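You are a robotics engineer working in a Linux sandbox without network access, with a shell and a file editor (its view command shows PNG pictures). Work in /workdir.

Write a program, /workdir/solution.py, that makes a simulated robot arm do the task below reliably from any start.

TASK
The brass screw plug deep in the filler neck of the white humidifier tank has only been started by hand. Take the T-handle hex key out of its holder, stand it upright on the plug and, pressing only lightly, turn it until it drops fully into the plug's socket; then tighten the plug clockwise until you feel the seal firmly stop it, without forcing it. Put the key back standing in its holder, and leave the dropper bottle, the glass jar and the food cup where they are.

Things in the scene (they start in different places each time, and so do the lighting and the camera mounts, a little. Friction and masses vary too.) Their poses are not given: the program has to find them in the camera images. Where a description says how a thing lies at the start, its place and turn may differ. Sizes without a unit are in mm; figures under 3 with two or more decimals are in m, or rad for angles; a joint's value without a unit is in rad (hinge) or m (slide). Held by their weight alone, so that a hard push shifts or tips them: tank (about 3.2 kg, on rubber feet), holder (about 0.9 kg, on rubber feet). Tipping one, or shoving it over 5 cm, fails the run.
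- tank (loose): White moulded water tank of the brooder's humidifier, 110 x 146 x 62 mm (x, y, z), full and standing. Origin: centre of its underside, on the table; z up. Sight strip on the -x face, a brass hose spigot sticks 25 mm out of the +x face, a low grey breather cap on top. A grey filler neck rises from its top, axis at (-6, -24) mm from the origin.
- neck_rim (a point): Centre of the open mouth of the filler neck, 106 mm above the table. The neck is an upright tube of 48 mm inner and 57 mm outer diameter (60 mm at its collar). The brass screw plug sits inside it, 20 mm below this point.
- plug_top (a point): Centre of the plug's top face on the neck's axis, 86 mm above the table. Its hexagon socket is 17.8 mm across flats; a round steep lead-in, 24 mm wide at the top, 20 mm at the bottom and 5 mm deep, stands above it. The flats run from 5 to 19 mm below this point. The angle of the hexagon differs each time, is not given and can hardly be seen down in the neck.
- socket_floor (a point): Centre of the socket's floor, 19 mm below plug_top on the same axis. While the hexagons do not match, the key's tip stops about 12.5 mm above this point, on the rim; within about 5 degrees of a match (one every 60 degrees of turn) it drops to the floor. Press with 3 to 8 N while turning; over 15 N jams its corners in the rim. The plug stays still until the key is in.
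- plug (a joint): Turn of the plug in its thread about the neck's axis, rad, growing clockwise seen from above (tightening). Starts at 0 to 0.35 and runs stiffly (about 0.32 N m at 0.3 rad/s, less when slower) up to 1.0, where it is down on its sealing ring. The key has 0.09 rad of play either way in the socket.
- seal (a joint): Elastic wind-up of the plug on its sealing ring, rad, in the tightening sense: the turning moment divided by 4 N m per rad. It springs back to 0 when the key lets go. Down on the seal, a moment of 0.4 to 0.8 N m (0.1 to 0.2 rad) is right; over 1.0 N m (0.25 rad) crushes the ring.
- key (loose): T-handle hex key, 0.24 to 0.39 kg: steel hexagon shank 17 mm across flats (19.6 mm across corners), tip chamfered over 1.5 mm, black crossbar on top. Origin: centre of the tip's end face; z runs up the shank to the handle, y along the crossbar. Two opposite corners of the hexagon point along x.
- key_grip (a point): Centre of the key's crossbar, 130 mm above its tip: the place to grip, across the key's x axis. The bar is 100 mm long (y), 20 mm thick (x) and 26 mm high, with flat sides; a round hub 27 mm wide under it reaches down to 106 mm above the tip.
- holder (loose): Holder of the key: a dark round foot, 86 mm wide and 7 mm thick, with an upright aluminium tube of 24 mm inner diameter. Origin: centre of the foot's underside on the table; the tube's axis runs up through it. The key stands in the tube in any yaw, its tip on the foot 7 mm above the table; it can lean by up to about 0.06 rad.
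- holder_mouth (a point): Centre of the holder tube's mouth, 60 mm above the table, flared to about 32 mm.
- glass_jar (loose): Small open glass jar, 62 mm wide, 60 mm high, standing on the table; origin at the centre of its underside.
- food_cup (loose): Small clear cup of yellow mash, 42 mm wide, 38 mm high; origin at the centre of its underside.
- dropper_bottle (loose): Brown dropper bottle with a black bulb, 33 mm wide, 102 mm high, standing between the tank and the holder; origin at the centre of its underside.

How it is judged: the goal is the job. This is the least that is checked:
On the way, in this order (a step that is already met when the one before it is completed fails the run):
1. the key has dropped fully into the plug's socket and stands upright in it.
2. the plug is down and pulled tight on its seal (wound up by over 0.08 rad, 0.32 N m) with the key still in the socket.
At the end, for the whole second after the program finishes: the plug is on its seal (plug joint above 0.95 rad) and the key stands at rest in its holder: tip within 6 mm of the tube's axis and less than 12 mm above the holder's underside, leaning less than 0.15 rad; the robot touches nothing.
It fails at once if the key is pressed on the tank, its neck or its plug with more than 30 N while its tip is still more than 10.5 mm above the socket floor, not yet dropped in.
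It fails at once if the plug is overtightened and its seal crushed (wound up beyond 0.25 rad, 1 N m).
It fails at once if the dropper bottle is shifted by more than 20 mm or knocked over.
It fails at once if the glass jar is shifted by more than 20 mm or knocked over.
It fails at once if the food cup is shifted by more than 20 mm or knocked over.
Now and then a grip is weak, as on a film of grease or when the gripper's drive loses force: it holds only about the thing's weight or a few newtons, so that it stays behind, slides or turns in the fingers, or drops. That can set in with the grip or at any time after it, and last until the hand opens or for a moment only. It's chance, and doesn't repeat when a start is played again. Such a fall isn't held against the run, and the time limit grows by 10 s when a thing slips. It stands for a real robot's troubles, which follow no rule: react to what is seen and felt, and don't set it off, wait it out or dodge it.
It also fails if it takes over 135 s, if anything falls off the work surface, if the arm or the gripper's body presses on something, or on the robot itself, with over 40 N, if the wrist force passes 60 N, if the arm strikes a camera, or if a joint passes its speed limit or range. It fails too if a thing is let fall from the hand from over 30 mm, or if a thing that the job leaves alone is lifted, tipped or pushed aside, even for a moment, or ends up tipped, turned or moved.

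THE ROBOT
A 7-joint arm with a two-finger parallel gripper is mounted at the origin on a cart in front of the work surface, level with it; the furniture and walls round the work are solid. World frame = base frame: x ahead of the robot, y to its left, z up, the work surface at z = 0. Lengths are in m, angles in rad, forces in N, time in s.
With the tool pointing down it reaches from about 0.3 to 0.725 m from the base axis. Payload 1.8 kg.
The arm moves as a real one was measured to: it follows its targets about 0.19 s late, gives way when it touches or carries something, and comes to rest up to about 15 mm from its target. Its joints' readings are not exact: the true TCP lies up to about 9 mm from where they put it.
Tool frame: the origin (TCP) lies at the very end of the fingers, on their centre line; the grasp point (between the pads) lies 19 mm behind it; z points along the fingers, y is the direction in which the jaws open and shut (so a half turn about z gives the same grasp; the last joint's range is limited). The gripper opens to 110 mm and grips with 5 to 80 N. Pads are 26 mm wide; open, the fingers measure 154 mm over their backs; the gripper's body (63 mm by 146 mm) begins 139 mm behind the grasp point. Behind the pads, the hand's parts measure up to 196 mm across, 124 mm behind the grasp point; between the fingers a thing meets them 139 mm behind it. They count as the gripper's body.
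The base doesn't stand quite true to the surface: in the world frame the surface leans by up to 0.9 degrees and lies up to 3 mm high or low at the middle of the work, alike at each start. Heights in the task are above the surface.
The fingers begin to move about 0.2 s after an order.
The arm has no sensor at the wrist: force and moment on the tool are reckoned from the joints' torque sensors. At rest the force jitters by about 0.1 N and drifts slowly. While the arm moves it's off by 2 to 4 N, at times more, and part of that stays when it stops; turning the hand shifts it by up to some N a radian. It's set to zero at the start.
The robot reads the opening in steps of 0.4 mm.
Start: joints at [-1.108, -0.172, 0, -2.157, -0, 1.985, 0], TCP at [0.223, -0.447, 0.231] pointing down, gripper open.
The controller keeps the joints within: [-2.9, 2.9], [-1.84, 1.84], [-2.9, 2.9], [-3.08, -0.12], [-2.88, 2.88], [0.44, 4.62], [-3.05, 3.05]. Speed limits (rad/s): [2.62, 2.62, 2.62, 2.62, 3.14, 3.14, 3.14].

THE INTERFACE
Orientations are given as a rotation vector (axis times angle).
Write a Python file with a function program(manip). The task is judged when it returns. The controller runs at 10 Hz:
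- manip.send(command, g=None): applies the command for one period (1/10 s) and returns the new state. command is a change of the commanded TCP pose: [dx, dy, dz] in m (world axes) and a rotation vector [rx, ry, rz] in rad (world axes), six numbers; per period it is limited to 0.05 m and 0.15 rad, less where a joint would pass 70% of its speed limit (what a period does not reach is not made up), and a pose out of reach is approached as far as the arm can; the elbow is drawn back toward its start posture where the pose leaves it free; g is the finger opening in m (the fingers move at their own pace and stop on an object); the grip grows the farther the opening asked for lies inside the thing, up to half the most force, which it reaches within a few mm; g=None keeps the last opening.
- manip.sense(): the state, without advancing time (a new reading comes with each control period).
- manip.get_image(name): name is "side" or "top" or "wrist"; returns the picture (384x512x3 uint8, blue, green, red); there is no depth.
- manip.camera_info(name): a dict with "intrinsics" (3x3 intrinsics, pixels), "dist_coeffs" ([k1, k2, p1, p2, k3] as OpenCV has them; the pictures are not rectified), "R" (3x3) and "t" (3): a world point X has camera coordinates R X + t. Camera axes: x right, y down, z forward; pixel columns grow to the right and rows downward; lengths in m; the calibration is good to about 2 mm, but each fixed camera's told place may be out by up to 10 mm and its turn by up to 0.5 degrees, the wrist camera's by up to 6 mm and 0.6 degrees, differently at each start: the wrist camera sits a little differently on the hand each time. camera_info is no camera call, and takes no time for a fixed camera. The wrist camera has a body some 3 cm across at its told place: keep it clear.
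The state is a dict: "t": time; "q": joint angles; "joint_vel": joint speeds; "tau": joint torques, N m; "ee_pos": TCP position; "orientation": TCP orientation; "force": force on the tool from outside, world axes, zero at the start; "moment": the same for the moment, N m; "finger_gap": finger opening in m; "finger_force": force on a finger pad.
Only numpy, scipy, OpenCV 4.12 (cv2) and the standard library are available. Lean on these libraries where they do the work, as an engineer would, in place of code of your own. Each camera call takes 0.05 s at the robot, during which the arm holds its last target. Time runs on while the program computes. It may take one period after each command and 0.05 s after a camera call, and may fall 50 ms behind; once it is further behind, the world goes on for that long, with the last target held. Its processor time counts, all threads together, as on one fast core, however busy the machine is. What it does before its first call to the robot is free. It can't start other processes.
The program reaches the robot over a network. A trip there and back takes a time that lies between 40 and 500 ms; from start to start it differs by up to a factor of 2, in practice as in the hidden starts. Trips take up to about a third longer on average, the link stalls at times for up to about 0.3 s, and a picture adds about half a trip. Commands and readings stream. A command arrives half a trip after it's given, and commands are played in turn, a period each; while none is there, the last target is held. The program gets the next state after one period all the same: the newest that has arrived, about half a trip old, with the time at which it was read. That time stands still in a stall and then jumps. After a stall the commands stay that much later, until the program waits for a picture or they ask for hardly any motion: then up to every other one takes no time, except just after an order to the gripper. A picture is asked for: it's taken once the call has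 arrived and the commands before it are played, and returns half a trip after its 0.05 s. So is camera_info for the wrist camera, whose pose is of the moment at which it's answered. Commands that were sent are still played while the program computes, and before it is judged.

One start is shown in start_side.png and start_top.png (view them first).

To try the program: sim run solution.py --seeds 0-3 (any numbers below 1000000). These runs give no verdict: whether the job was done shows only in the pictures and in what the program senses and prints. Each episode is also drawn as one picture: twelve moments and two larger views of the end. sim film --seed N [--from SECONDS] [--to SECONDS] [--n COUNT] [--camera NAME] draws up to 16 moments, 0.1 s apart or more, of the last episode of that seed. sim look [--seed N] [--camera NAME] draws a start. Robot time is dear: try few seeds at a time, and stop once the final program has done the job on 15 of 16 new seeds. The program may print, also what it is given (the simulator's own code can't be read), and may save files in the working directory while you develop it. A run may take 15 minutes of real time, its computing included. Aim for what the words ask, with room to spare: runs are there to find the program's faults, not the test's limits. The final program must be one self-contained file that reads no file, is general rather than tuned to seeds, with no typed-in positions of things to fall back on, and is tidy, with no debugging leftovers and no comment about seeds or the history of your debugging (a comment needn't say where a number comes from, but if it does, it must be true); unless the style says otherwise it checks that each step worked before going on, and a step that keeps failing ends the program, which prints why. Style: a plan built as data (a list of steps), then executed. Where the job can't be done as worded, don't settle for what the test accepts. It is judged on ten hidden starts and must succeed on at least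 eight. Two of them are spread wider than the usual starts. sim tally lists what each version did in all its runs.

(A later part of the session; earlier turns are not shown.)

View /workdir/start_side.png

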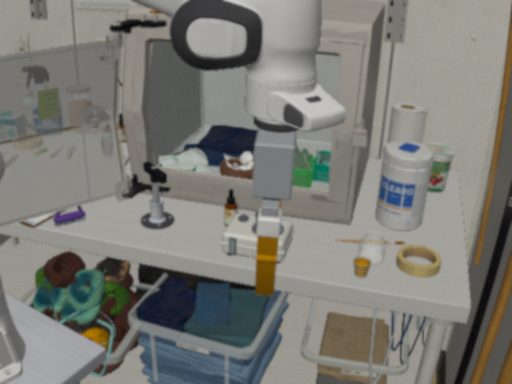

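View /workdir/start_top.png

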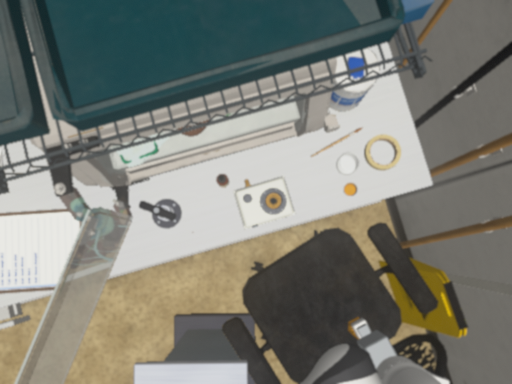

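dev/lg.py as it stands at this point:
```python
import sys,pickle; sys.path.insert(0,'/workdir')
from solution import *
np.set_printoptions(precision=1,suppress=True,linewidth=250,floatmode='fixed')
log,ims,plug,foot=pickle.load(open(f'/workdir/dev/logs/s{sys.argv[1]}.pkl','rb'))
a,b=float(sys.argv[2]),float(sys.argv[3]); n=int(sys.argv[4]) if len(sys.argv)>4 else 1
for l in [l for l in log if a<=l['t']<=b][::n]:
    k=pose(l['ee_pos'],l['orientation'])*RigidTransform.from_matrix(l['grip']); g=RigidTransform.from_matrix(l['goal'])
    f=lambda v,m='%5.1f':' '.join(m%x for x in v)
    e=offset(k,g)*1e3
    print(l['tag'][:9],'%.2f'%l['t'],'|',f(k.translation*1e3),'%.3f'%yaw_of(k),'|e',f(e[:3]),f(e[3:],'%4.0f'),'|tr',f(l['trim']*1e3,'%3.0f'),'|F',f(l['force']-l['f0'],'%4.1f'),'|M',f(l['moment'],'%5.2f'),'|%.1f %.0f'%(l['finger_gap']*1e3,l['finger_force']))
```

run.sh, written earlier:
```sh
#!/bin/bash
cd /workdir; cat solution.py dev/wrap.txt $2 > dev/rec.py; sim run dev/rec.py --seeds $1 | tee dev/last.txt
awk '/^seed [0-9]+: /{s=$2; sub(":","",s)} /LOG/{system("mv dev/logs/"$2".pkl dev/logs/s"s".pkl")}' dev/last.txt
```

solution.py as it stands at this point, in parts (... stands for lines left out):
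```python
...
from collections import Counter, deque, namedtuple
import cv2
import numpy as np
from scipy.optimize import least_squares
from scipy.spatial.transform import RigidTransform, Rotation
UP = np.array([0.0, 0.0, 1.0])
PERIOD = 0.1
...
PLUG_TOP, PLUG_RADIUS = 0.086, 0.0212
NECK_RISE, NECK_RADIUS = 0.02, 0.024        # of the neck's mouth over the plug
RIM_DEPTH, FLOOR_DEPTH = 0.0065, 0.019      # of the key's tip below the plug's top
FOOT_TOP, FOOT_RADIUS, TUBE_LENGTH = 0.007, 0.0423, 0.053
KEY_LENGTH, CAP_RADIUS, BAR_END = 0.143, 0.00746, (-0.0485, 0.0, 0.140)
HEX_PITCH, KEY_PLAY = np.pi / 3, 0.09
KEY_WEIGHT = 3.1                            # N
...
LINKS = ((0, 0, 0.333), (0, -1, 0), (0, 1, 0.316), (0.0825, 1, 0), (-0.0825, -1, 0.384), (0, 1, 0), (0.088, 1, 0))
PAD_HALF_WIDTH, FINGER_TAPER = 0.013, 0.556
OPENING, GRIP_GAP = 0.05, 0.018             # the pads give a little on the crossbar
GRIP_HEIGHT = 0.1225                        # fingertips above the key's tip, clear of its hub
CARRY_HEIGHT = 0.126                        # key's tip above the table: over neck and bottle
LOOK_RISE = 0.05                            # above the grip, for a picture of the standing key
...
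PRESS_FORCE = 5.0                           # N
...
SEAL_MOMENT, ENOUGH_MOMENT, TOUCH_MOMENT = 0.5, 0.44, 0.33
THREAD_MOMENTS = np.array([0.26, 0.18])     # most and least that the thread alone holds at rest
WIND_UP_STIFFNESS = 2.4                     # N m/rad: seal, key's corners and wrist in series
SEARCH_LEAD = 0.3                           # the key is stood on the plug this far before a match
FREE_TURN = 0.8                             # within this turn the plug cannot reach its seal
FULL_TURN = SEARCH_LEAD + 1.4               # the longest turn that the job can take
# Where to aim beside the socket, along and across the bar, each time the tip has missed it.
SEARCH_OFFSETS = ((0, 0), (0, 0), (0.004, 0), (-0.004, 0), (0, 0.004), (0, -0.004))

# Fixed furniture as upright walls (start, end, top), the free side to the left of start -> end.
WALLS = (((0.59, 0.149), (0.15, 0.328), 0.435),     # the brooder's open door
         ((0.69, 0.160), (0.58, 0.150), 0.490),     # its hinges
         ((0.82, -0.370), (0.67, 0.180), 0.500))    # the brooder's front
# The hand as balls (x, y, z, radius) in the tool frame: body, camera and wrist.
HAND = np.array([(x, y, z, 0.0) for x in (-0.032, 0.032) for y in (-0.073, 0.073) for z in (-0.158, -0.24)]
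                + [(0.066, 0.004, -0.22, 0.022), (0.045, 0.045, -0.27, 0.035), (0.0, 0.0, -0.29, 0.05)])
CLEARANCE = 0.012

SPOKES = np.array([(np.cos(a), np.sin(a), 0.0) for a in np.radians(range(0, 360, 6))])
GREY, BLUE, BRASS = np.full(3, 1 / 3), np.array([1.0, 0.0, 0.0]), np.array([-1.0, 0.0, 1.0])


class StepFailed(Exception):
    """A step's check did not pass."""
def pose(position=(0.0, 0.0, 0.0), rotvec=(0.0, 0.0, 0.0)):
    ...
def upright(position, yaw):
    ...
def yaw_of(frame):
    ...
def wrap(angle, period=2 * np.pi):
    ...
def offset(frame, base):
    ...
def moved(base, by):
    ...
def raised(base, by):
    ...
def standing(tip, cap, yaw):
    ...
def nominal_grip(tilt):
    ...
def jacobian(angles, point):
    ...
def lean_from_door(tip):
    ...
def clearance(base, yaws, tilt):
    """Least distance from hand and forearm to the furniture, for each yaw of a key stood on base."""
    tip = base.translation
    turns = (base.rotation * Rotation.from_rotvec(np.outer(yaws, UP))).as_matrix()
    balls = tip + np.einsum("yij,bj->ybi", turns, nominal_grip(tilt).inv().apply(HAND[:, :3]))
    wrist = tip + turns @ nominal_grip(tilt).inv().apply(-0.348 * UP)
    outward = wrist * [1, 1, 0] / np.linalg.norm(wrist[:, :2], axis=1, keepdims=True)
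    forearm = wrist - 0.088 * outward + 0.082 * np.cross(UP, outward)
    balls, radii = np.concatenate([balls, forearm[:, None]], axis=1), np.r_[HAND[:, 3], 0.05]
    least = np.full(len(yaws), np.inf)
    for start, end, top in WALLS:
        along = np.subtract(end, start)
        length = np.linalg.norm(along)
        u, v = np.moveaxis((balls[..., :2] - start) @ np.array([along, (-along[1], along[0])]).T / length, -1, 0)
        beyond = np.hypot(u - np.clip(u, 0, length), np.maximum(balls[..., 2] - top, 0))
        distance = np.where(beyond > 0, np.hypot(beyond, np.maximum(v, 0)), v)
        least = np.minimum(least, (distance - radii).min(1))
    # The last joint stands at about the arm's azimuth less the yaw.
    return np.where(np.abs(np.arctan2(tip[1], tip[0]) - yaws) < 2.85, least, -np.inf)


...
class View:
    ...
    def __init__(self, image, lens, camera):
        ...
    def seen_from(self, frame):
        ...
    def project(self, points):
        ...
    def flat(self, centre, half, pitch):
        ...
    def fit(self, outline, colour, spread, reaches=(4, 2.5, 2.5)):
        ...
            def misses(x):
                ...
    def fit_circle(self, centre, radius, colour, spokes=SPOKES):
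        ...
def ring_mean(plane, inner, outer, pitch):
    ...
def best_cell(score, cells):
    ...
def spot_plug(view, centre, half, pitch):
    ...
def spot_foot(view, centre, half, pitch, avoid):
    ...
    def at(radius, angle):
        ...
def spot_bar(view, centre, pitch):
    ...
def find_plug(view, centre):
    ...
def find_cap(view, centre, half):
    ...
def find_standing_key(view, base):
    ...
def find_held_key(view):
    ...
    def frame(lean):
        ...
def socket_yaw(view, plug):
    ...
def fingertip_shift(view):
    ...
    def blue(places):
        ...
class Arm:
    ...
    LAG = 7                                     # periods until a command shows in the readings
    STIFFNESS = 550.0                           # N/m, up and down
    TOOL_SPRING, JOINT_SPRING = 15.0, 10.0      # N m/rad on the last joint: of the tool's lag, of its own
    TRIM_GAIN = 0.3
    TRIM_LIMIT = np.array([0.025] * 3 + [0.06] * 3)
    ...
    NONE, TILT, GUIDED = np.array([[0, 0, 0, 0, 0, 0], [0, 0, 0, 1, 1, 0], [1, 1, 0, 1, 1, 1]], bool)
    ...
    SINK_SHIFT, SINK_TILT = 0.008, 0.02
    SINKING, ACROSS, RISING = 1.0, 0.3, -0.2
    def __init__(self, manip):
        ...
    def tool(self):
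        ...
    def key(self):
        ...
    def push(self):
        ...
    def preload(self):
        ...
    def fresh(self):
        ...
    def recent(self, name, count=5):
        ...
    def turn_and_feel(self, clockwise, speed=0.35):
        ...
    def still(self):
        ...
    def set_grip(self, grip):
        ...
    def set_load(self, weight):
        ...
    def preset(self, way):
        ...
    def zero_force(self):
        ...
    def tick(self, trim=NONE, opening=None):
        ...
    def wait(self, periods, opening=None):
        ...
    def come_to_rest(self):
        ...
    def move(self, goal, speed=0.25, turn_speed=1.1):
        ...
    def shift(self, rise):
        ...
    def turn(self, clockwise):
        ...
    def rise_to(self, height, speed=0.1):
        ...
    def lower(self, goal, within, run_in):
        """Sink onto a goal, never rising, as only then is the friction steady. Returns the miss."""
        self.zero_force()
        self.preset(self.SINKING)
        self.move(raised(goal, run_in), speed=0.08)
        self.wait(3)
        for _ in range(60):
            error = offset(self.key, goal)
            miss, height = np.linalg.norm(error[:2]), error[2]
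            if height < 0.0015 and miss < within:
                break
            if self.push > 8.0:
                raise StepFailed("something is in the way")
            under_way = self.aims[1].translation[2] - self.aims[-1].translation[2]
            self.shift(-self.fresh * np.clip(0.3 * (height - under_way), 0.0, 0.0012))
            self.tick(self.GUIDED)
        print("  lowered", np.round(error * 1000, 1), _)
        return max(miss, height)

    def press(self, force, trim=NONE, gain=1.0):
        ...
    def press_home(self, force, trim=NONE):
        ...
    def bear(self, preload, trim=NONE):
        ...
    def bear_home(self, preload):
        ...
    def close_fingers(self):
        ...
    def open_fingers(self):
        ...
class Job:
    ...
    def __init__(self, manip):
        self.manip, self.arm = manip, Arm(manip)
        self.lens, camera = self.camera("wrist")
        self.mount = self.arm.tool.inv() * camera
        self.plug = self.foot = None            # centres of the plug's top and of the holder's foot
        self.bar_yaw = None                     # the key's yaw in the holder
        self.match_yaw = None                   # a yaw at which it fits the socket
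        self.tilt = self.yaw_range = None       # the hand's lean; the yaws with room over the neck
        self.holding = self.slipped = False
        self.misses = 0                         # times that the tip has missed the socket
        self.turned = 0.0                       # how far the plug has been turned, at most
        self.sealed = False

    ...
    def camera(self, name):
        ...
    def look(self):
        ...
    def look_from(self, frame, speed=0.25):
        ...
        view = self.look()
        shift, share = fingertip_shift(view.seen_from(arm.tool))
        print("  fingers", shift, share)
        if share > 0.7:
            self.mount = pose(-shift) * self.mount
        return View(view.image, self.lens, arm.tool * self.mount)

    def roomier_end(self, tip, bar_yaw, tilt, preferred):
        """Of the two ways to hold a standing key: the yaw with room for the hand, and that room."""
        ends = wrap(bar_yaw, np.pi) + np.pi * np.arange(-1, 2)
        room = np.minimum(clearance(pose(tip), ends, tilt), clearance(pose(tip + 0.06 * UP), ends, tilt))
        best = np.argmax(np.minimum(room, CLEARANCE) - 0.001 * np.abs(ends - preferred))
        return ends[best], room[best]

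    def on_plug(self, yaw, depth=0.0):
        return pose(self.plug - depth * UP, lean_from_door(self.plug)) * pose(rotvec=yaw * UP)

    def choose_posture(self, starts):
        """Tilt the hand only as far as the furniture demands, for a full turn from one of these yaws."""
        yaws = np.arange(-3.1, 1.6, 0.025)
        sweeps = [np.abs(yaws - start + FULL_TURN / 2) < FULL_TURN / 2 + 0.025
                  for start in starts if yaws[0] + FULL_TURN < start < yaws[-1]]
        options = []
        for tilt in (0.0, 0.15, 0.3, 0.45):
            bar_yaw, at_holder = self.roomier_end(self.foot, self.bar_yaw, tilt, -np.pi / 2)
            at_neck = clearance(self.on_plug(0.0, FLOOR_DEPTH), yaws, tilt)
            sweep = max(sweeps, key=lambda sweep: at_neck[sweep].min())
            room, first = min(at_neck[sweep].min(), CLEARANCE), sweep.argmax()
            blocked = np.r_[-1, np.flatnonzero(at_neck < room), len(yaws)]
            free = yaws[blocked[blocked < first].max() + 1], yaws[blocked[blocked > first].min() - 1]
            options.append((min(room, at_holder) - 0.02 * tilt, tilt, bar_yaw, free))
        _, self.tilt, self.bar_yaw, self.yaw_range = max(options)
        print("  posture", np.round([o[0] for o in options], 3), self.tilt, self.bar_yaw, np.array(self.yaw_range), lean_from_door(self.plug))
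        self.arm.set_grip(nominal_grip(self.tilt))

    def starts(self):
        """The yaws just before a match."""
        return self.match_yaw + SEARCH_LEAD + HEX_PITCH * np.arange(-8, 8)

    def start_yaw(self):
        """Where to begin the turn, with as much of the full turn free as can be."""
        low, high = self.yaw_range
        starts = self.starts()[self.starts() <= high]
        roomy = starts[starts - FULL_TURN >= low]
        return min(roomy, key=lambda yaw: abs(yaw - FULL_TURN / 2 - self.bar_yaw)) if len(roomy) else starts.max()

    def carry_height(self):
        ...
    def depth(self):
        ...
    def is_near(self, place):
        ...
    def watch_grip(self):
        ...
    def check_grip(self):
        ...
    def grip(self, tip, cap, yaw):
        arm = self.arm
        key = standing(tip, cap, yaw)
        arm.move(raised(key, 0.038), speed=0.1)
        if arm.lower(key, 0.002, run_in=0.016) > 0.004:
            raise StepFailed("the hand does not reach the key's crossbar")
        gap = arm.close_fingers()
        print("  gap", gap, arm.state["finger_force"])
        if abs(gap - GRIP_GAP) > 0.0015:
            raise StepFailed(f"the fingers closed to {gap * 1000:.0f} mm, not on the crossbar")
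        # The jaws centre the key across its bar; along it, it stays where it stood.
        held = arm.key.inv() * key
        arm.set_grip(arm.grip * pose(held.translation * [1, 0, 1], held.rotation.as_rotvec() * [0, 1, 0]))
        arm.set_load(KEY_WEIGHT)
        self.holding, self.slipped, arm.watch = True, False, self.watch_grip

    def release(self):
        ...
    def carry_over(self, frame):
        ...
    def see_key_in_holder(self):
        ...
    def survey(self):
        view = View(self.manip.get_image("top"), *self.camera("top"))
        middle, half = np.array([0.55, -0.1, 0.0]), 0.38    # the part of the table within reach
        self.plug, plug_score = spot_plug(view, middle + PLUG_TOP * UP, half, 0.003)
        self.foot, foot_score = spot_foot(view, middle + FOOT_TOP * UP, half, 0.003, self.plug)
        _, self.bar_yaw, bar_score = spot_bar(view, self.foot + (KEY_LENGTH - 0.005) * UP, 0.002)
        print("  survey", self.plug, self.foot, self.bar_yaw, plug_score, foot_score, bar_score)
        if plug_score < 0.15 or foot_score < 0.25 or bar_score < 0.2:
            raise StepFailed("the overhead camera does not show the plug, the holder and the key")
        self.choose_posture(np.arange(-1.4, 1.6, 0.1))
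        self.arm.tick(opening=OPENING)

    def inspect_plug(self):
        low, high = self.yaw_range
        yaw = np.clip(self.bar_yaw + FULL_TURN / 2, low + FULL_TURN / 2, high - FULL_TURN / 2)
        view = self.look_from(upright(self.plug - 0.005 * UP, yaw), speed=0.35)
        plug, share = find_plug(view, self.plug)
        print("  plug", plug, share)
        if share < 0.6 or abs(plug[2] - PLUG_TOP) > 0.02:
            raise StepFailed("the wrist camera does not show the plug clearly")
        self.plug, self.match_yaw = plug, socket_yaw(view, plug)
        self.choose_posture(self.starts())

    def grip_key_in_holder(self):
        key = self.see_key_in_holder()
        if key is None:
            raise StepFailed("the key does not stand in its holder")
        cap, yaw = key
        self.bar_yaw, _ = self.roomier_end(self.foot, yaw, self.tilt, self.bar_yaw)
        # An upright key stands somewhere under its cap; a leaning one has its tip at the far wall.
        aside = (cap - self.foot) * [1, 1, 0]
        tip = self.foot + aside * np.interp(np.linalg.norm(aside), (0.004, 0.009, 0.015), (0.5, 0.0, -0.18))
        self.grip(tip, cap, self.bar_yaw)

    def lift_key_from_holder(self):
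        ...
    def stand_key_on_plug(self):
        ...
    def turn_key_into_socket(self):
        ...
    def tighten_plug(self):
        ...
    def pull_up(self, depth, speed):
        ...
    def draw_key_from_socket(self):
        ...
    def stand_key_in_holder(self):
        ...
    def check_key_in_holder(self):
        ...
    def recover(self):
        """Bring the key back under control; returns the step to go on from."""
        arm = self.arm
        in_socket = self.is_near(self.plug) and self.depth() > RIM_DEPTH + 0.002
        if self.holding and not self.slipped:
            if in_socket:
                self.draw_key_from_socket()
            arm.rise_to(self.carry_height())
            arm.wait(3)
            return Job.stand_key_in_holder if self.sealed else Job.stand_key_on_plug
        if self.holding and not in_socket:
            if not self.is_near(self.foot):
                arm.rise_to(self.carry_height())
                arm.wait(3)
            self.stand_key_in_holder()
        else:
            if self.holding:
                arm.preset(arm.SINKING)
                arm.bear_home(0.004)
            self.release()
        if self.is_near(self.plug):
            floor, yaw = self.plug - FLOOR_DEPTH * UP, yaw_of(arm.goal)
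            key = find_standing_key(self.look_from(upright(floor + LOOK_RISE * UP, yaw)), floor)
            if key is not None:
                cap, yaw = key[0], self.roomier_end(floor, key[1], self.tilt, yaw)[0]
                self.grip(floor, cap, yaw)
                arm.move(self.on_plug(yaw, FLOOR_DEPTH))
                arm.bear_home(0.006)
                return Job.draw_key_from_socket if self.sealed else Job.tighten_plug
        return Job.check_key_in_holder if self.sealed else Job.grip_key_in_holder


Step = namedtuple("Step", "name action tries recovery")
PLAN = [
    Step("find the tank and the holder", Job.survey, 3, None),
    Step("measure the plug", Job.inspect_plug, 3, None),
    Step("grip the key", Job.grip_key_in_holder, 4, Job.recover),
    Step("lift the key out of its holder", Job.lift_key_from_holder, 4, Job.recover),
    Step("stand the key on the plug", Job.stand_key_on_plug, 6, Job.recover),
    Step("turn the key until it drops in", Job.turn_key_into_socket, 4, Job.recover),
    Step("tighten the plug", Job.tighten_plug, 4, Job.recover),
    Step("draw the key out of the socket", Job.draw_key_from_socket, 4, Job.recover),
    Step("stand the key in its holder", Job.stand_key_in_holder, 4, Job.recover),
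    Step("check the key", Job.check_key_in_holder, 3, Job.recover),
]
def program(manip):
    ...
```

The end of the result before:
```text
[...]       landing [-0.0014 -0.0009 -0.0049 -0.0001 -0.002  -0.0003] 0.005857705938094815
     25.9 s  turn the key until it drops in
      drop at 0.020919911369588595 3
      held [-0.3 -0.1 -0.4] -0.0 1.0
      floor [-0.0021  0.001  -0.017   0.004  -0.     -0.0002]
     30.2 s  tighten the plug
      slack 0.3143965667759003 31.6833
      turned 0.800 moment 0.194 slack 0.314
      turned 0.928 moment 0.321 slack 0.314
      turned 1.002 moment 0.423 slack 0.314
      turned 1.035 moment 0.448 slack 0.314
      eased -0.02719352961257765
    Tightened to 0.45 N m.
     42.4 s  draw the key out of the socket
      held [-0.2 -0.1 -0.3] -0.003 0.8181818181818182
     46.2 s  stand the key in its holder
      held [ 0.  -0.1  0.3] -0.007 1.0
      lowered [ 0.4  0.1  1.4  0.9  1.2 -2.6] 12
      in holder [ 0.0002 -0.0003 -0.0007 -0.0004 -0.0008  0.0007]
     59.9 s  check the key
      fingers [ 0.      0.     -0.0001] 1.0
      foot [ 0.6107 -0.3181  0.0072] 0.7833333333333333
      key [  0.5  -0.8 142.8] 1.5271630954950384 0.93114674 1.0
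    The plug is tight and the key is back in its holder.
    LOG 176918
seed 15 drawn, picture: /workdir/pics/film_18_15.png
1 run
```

```bash
cd /workdir && dev/run.sh 23; dev/run.sh 63
```

```text
seed 23: ran (37.27 s, 0.32 s of it while the program computed)
  peaks (forces smoothed over 0.04 s; joint_speed as a share of its limit): {'wrist_N': 16.74, 'joint_speed': 0.25}
  printed:
      0.0 s  find the tank and the holder
      survey [0.538 0.116 0.086] [ 0.589 -0.199  0.007] 0.8290313946973066 0.4597187 0.5975745 1.0164214
      posture [-0.018 -0.009  0.006  0.003] 0.3 -2.3125612588924866 [-2.625 -0.875] [ 0.0462 -0.0188 -0.    ]
      0.7 s  measure the plug
      fingers [-0.0017  0.0008 -0.0072] 1.0
      plug [0.5399 0.1187 0.0847] 1.0
      posture [-0.022 -0.017 -0.02  -0.035] 0.15 -2.3125612588924866 [-2.625 -0.225] [ 0.0463 -0.0188 -0.    ]
      6.3 s  grip the key
      fingers [-0.0003  0.      0.0017] 1.0
      foot [ 0.5919 -0.2023  0.0072] 0.8666666666666667
      key [ -0.5   0.9 145. ] 0.8726646259971648 1.2748592 1.0
      lowered [ 0.1  0.1  1.4  0.3 -0.2 -0.7] 21
      gap 0.01773 39.96316308987237
     14.6 s  lift the key out of its holder
      held [-0.5 -0.1  0.4] -0.004 1.0
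     17.5 s  stand the key on the plug
      held [-0.4  0.1  0.1] -0.005 0.8181818181818182
    Could not stand the key on the plug: something is in the way. 22.5
     23.4 s  stand the key on the plug
      held [-0.   0.1  0.4] 0.011 1.0
    Could not stand the key on the plug: something is in the way. 25.3
     26.2 s  stand the key on the plug
      held [-0.1  0.1 -0. ] 0.007 0.9090909090909091
    Could not stand the key on the plug: something is in the way. 27.9
     28.7 s  stand the key on the plug
      held [-0.2  0.1 -0.2] 0.005 0.9090909090909091
    Could not stand the key on the plug: something is in the way. 30.4
     31.1 s  stand the key on the plug
      held [-0.1  0.1 -0.2] 0.003 0.9090909090909091
    Could not stand the key on the plug: something is in the way. 32.9
     33.8 s  stand the key on the plug
      held [-0.1  0.1 -0.2] 0.002 0.8181818181818182
    Could not stand the key on the plug: something is in the way. 35.7
    Giving up after 6 tries.
    LOG 229088
seed 23 drawn, picture: /workdir/pics/film_19_23.png
1 run
seed 63: stopped at 16.95 s: the arm or the gripper's body pressed on something with over 40 N (arm wrist1 on brooder_c8) (16.95 s, 0.28 s of it while the program computed)
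  peaks (forces smoothed over 0.04 s; joint_speed as a share of its limit): {'wrist_N': 1.19, 'joint_speed': 0.29}
  printed:
      0.0 s  find the tank and the holder
      survey [ 0.628 -0.334  0.086] [0.571 0.077 0.007] 1.090830782496456 0.4278593 0.5742351 0.6442459
      posture [0.012 0.009 0.006 0.003] 0.0 -2.050761871093337 [-3.1    1.575] [ 0. -0. -0.]
      1.0 s  measure the plug
      fingers [-0.0002 -0.0031  0.    ] 1.0
      plug [ 0.64   -0.3363  0.0847] 1.0
      posture [0.012 0.009 0.006 0.003] 0.0 -2.050761871093337 [-3.1    1.575] [ 0. -0. -0.]
      5.3 s  grip the key
      fingers [-0.      0.      0.0002] 1.0
      foot [0.5903 0.0802 0.0083] 0.8
      key [ -1.1   2.2 145.6] 1.090830782496456 1.1246979 1.0
    LOG 195772
seed 63 drawn, picture: /workdir/pics/film_20_63.png
1 run
```

```bash
cd /workdir && python3 dev/lg.py 63 7 17 3; sim film --seed 63 --from 9 --to 16.9 --n 4 --camera top;  sim film --seed 63 --from 9 --to 16.9 --n 4 --camera side
```

View /workdir/pics/film_20_63.png

```text
grip the  7.04 | 614.6 -195.4  69.0 -1.475 |e  24.5 -134.7   3.9   -4   19  291 |tr   2  -1   0  -3  -5   0 |F -0.2 -1.0 -0.5 |M  0.07 -0.21  0.11 |50.0 0
grip the  7.34 | 602.8 -127.9  64.9 -1.615 |e  21.1 -127.5   3.3   -7   23  276 |tr   2  -1   0  -3  -5   0 |F -0.2 -1.3 -0.4 |M  0.16 -0.20  0.23 |50.0 0
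grip the  7.62 | 592.1 -65.1  61.2 -1.742 |e  16.7 -110.6   2.3   -9   24  243 |tr   2  -1   0  -3  -5   0 |F  0.1 -0.7 -0.9 |M  0.10 -0.17  0.12 |50.0 0
grip the  7.94 | 580.9  -1.0  57.2 -1.876 |e   9.1 -72.9  -0.1  -13   23  164 |tr   2  -1   0  -3  -5   0 |F  0.5  0.3 -0.6 |M  0.01 -0.17 -0.03 |50.0 0
grip the  8.24 | 573.5  42.2  54.3 -1.969 |e   2.5 -34.8  -2.7  -16   22   82 |tr   2  -1   0  -3  -5   0 |F  0.2 -1.3  0.3 |M  0.27 -0.03  0.23 |50.0 0
grip the  8.54 | 569.7  65.6  52.7 -2.022 |e  -1.3 -11.4  -4.3  -17   22   29 |tr   2  -1   0  -3  -5   0 |F  0.2 -0.6  0.2 |M  0.18 -0.05  0.11 |50.0 0
grip the  8.83 | 569.0  70.2  52.4 -2.034 |e  -2.0  -6.8  -4.6  -18   21   17 |tr   2  -1   0  -3  -5   0 |F -0.6 -0.7 -0.1 |M  0.08 -0.21  0.12 |50.0 0
grip the  9.13 | 569.2  68.8  52.3 -2.037 |e  -1.8  -8.2  -4.7  -18   21   14 |tr   2  -1   0  -3  -5   0 |F -0.4 -0.7 -0.3 |M  0.05 -0.19  0.10 |50.0 0
grip the  10.10 | 569.2  68.9  52.3 -2.038 |e  -8.4  -9.7  -1.0  -16   22   12 |tr   2  -1   0  -3  -5   0 |F -0.3 -0.7 -0.3 |M  0.06 -0.20  0.12 |50.0 0
grip the  10.44 | 569.3  68.9  52.3 -2.038 |e -20.8 -12.7   6.0   -9   23   12 |tr   2  -1   0  -3  -5   0 |F -0.4 -0.9 -0.6 |M  0.05 -0.23  0.13 |50.0 0
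grip the  10.74 | 572.8  71.7  51.6 -2.038 |e -17.3  -9.9  16.3   -9   16   13 |tr   8   1   0   3 -20   0 |F -0.7 -0.5 -0.4 |M  0.05 -0.35  0.22 |50.0 0
grip the  11.04 | 581.8  77.4  43.6 -2.038 |e  -8.2  -4.2  19.2   -6    6   12 |tr   8   1   0   3 -20   0 |F -0.4  0.2 -0.1 |M  0.05 -0.27  0.13 |50.0 0
grip the  11.34 | 587.7  77.9  34.3 -2.039 |e  -2.4  -3.8  10.0   -5    1   12 |tr   8   1   0   3 -20   0 |F  0.2  0.7 -0.0 |M -0.04 -0.17  0.02 |50.0 0
grip the  11.64 | 589.2  76.6  26.2 -2.042 |e  -0.8  -5.0   5.4   -5    2    9 |tr   9   4   0   6 -21  -7 |F -0.1  0.9  0.4 |M -0.07 -0.08 -0.06 |50.0 0
grip the  11.93 | 589.9  76.2  26.2 -2.042 |e  -0.2  -5.5   9.1   -6    1    9 |tr   9   5   0   7 -21  -8 |F  0.1  0.7  0.6 |M  0.01 -0.08  0.02 |50.0 0
grip the  12.24 | 591.5  76.0  26.3 -2.047 |e   1.4  -5.6  12.8   -6   -2    4 |tr   8   7   0   9 -20 -10 |F  0.4  0.7  0.2 |M -0.02 -0.09 -0.01 |50.0 0
grip the  12.54 | 591.9  76.6  25.6 -2.050 |e   1.8  -5.1  15.7   -3   -4    1 |tr   7   9   0  11 -19 -11 |F  1.1  0.6 -0.1 |M -0.02 -0.05 -0.04 |50.0 0
grip the  12.82 | 591.7  77.4  24.8 -2.054 |e   1.6  -4.2  18.4    0   -4   -3 |tr   7  10   0  10 -18  -9 |F  0.8  0.6  0.3 |M -0.02 -0.02 -0.03 |50.0 0
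grip the  13.12 | 591.4  78.3  24.0 -2.057 |e   1.3  -3.4  21.3    3   -4   -6 |tr   7  11   0   9 -17  -7 |F  0.9  0.6  1.0 |M  0.02  0.06 -0.02 |50.0 0
grip the  13.42 | 591.3  78.5  23.6 -2.059 |e   1.3  -3.1  24.4    5   -4   -8 |tr   6  12   0   7 -15  -4 |F  1.1  0.6  0.9 |M  0.01  0.09 -0.03 |50.0 0
grip the  13.73 | 591.3  78.5  23.1 -2.061 |e   1.3  -3.1  27.6    6   -4  -10 |tr   6  13   0   5 -14  -1 |F  0.9  0.7  0.8 |M -0.01  0.06 -0.06 |50.0 0
grip the  14.04 | 591.3  78.5  22.8 -2.062 |e   1.2  -3.1  30.9    6   -4  -11 |tr   5  14   0   4 -13   3 |F  0.9  0.6  0.8 |M -0.01  0.06 -0.04 |50.0 0
grip the  14.32 | 591.4  78.5  22.7 -2.062 |e   1.3  -3.1  34.4    6   -4  -12 |tr   5  15   0   1 -12   6 |F  0.9  0.8  0.8 |M -0.01  0.05 -0.04 |50.0 0
grip the  14.64 | 591.3  78.4  22.4 -2.063 |e   1.3  -3.2  37.7    6   -4  -12 |tr   5  16   0  -1 -10  10 |F  1.0  0.8  0.6 |M -0.03  0.05 -0.05 |50.0 0
grip the  14.93 | 591.3  78.3  22.3 -2.064 |e   1.3  -3.3  41.2    6   -4  -13 |tr   4  17   0  -3  -9  15 |F  0.9  1.0  0.9 |M -0.02  0.07 -0.06 |50.0 0
grip the  15.23 | 591.3  78.3  22.2 -2.064 |e   1.3  -3.4  44.7    6   -5  -13 |tr   4  18   0  -5  -7  19 |F  1.0  0.9  0.8 |M -0.03  0.08 -0.08 |50.0 0
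grip the  15.53 | 591.4  78.3  22.1 -2.064 |e   1.3  -3.4  48.2    6   -5  -13 |tr   3  19   0  -7  -6  23 |F  0.9  0.8  0.7 |M -0.03  0.07 -0.08 |50.0 0
grip the  15.83 | 591.3  78.3  22.0 -2.064 |e   1.3  -3.4  51.7    6   -5  -14 |tr   3  20   0  -9  -4  27 |F  0.9  1.1  1.1 |M -0.02  0.09 -0.07 |50.0 0
grip the  16.13 | 591.3  78.2  22.0 -2.065 |e   1.3  -3.4  55.3    6   -5  -14 |tr   2  22   0 -11  -3  32 |F  1.0  0.9  0.9 |M -0.03  0.08 -0.08 |50.0 0
grip the  16.43 | 591.3  78.3  21.9 -2.064 |e   1.3  -3.4  58.8    6   -5  -13 |tr   2  23   0 -13  -1  36 |F  0.8  1.0  0.7 |M -0.04  0.05 -0.06 |50.0 0
grip the  16.74 | 591.2  78.3  21.7 -2.061 |e   1.2  -3.4  62.2    6   -5  -10 |tr   2  24   0 -15   0  39 |F  0.8  1.0  0.6 |M -0.04  0.06 -0.09 |50.0 0
picture: /workdir/pics/part_3_63.png
picture: /workdir/pics/part_4_63.png
```

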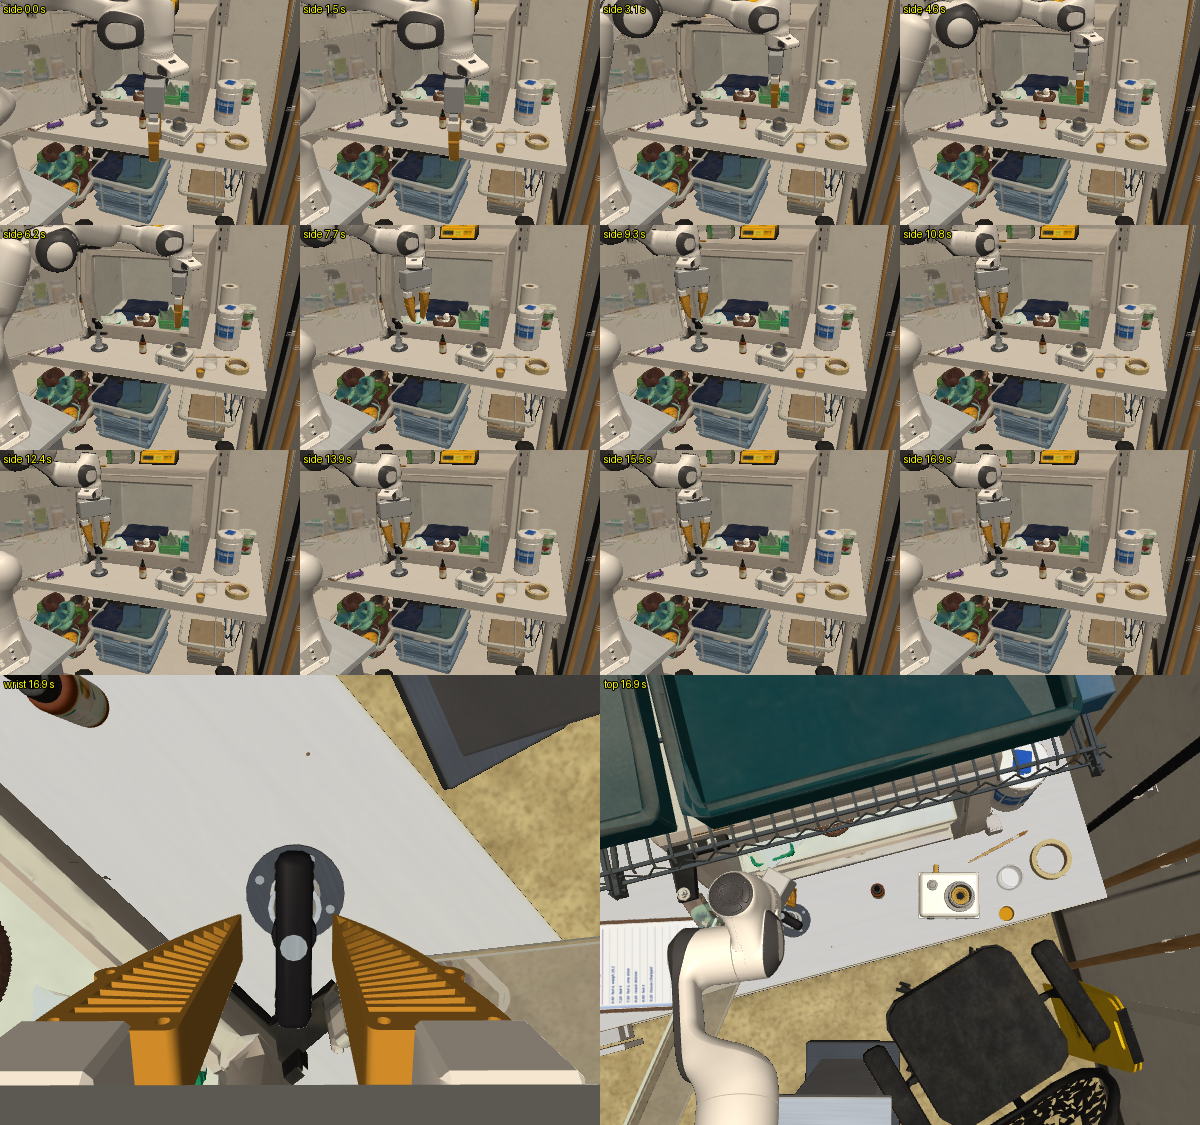

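```bash
cd /workdir && cat > dev/ed.py <<'E'
s=open('/workdir/solution.py').read()
def rep(a,b,n=1):
    global s
    assert s.count(a)==n,(a,s.count(a))
    s=s.replace(a,b)
def between(a,b,new):
    global s
    i=s.index(a); j=s.index(b,i); s=s[:i]+new+s[j:]
def save(): open('/workdir/solution.py','w').write(s)
E
cat > /tmp/e.py <<'E'
exec(open('/workdir/dev/ed.py').read())
rep("(0.15, 0.328), 0.435)","(0.15, 0.328), 0.450)")
rep('''CLEARANCE = 0.012
''','''# The forearm's bulge as balls about the wrist: outward from the base, to the left, up, radius.
FOREARM = np.array([(-0.088, 0.082, 0.0, 0.05), (-0.113, 0.11, -0.028, 0.02), (-0.088, 0.11, -0.035, 0.02),
                    (-0.063, 0.11, -0.025, 0.02)])
CLEARANCE = 0.012
''')
rep('''    forearm = wrist - 0.088 * outward + 0.082 * np.cross(UP, outward)
    balls, radii = np.concatenate([balls, forearm[:, None]], axis=1), np.r_[HAND[:, 3], 0.05]
''','''    axes = np.stack(np.broadcast_arrays(outward, np.cross(UP, outward), UP), axis=1)
    balls = np.concatenate([balls, wrist[:, None] + FOREARM[:, :3] @ axes], axis=1)
    radii = np.r_[HAND[:, 3], FOREARM[:, 3]]
''')
rep('''            if self.push > 8.0:
''','''            if self.push > 8.0 or self.goal.translation[2] < goal.translation[2] - 0.014:
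''')
between('    def choose_posture(self, starts):','    def start_yaw','''    def choose_posture(self):
        """Tilt the hand only as far as the furniture demands, at the holder and for a turn over the neck."""
        yaws = np.arange(-3.1, 1.6, 0.025)
        length = round(FULL_TURN / 0.025) + 2
        # A sweep that does not start just before a match takes a second stroke.
        phase = 0.0 if self.match_yaw is None else (yaws[length - 1:] - self.match_yaw - SEARCH_LEAD) % HEX_PITCH
        options = []
        for tilt in (0.0, 0.07, 0.15, 0.3, 0.45):
            bar_yaw, at_holder = self.roomier_end(self.foot, self.bar_yaw, tilt, -np.pi / 2)
            at_neck = np.minimum(clearance(self.on_plug(0.0, FLOOR_DEPTH), yaws, tilt), CLEARANCE)
            rooms = np.lib.stride_tricks.sliding_window_view(at_neck, length).min(1)
            scores = rooms - 0.008 * (phase > 0.025)
            first = scores.argmax()
            blocked = np.r_[-1, np.flatnonzero(at_neck < rooms[first]), len(yaws)]
            free = yaws[blocked[blocked < first].max() + 1], yaws[blocked[blocked > first].min() - 1]
            options.append((min(scores[first], at_holder - self.extra_room) - 0.02 * tilt, tilt, bar_yaw, free))
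        _, self.tilt, self.bar_yaw, self.yaw_range = max(options)
        print("  posture", np.round([o[0] for o in options], 3), self.tilt, self.bar_yaw, np.array(self.yaw_range), lean_from_door(self.plug))
        self.arm.set_grip(nominal_grip(self.tilt))

''')
rep("starts = self.starts()[self.starts() <= high]","starts = self.match_yaw + SEARCH_LEAD + HEX_PITCH * np.arange(-8, 8)\n        starts = starts[starts <= high]")
rep("self.choose_posture(np.arange(-1.4, 1.6, 0.1))","self.choose_posture()")
rep("        self.choose_posture(self.starts())\n","")
rep('''        cap, yaw = key
        self.bar_yaw, _ = self.roomier_end(self.foot, yaw, self.tilt, self.bar_yaw)
''','''        cap, self.bar_yaw = key
        self.choose_posture()
''')
rep('''        self.holding = self.slipped = False
''','''        self.extra_room = 0.0                   # asked for at the holder after the arm has been held up
        self.holding = self.slipped = False
''')
rep('''        if arm.lower(key, 0.002, run_in=0.016) > 0.004:
            raise''','''        if arm.lower(key, 0.002, run_in=0.016) > 0.004:
            self.extra_room += 0.015
            raise''')
rep('''            if height < 0.0015 and miss < within:
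                break
            if self.push > 8.0 or self.goal.translation[2] < goal.translation[2] - 0.014:
                raise StepFailed("something is in the way")
''','''            held_up = self.push > 8.0 or self.goal.translation[2] < goal.translation[2] - 0.014
            if held_up or (height < 0.0015 and miss < within):
                break
''')
save()
E
python3 /tmp/e.py; cat > /tmp/t.py <<'E'
import sys; sys.path.insert(0,'/workdir')
from solution import *
np.set_printoptions(precision=3,suppress=True,linewidth=200)
for nm,p,y in(('63 contact',(.59,.0765,.026),-2.04),('63 end',(.5913,.0783,.022),-2.06),('63 goal',(.59,.08,.008),-2.05),('14',(.5697,.0677,.0105),-1.265)):
    print(nm,[clearance(pose(p),np.array([y]),t)[0].round(3) for t in (0,.07,.15,.3)])
E
python3 /tmp/t.py; grep -n "def roomier_end" -A8 solution.py
```

```text
63 contact [np.float64(-0.001), np.float64(0.011), np.float64(0.029), np.float64(0.059)]
63 end [np.float64(-0.005), np.float64(0.007), np.float64(0.026), np.float64(0.059)]
63 goal [np.float64(-0.017), np.float64(0.0), np.float64(0.023), np.float64(0.059)]
14 [np.float64(-0.002), np.float64(0.012), np.float64(0.027), np.float64(0.049)]
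567:    def roomier_end(self, tip, bar_yaw, tilt, preferred):
568-        """Of the two ways to hold a standing key: the yaw with room for the hand, and that room."""
569-        ends = wrap(bar_yaw, np.pi) + np.pi * np.arange(-1, 2)
570-        room = np.minimum(clearance(pose(tip), ends, tilt), clearance(pose(tip + 0.06 * UP), ends, tilt))
571-        best = np.argmax(np.minimum(room, CLEARANCE) - 0.001 * np.abs(ends - preferred))
572-        return ends[best], room[best]
573-
574-    def on_plug(self, yaw, depth=0.0):
575-        return pose(self.plug - depth * UP, lean_from_door(self.plug)) * pose(rotvec=yaw * UP)
```

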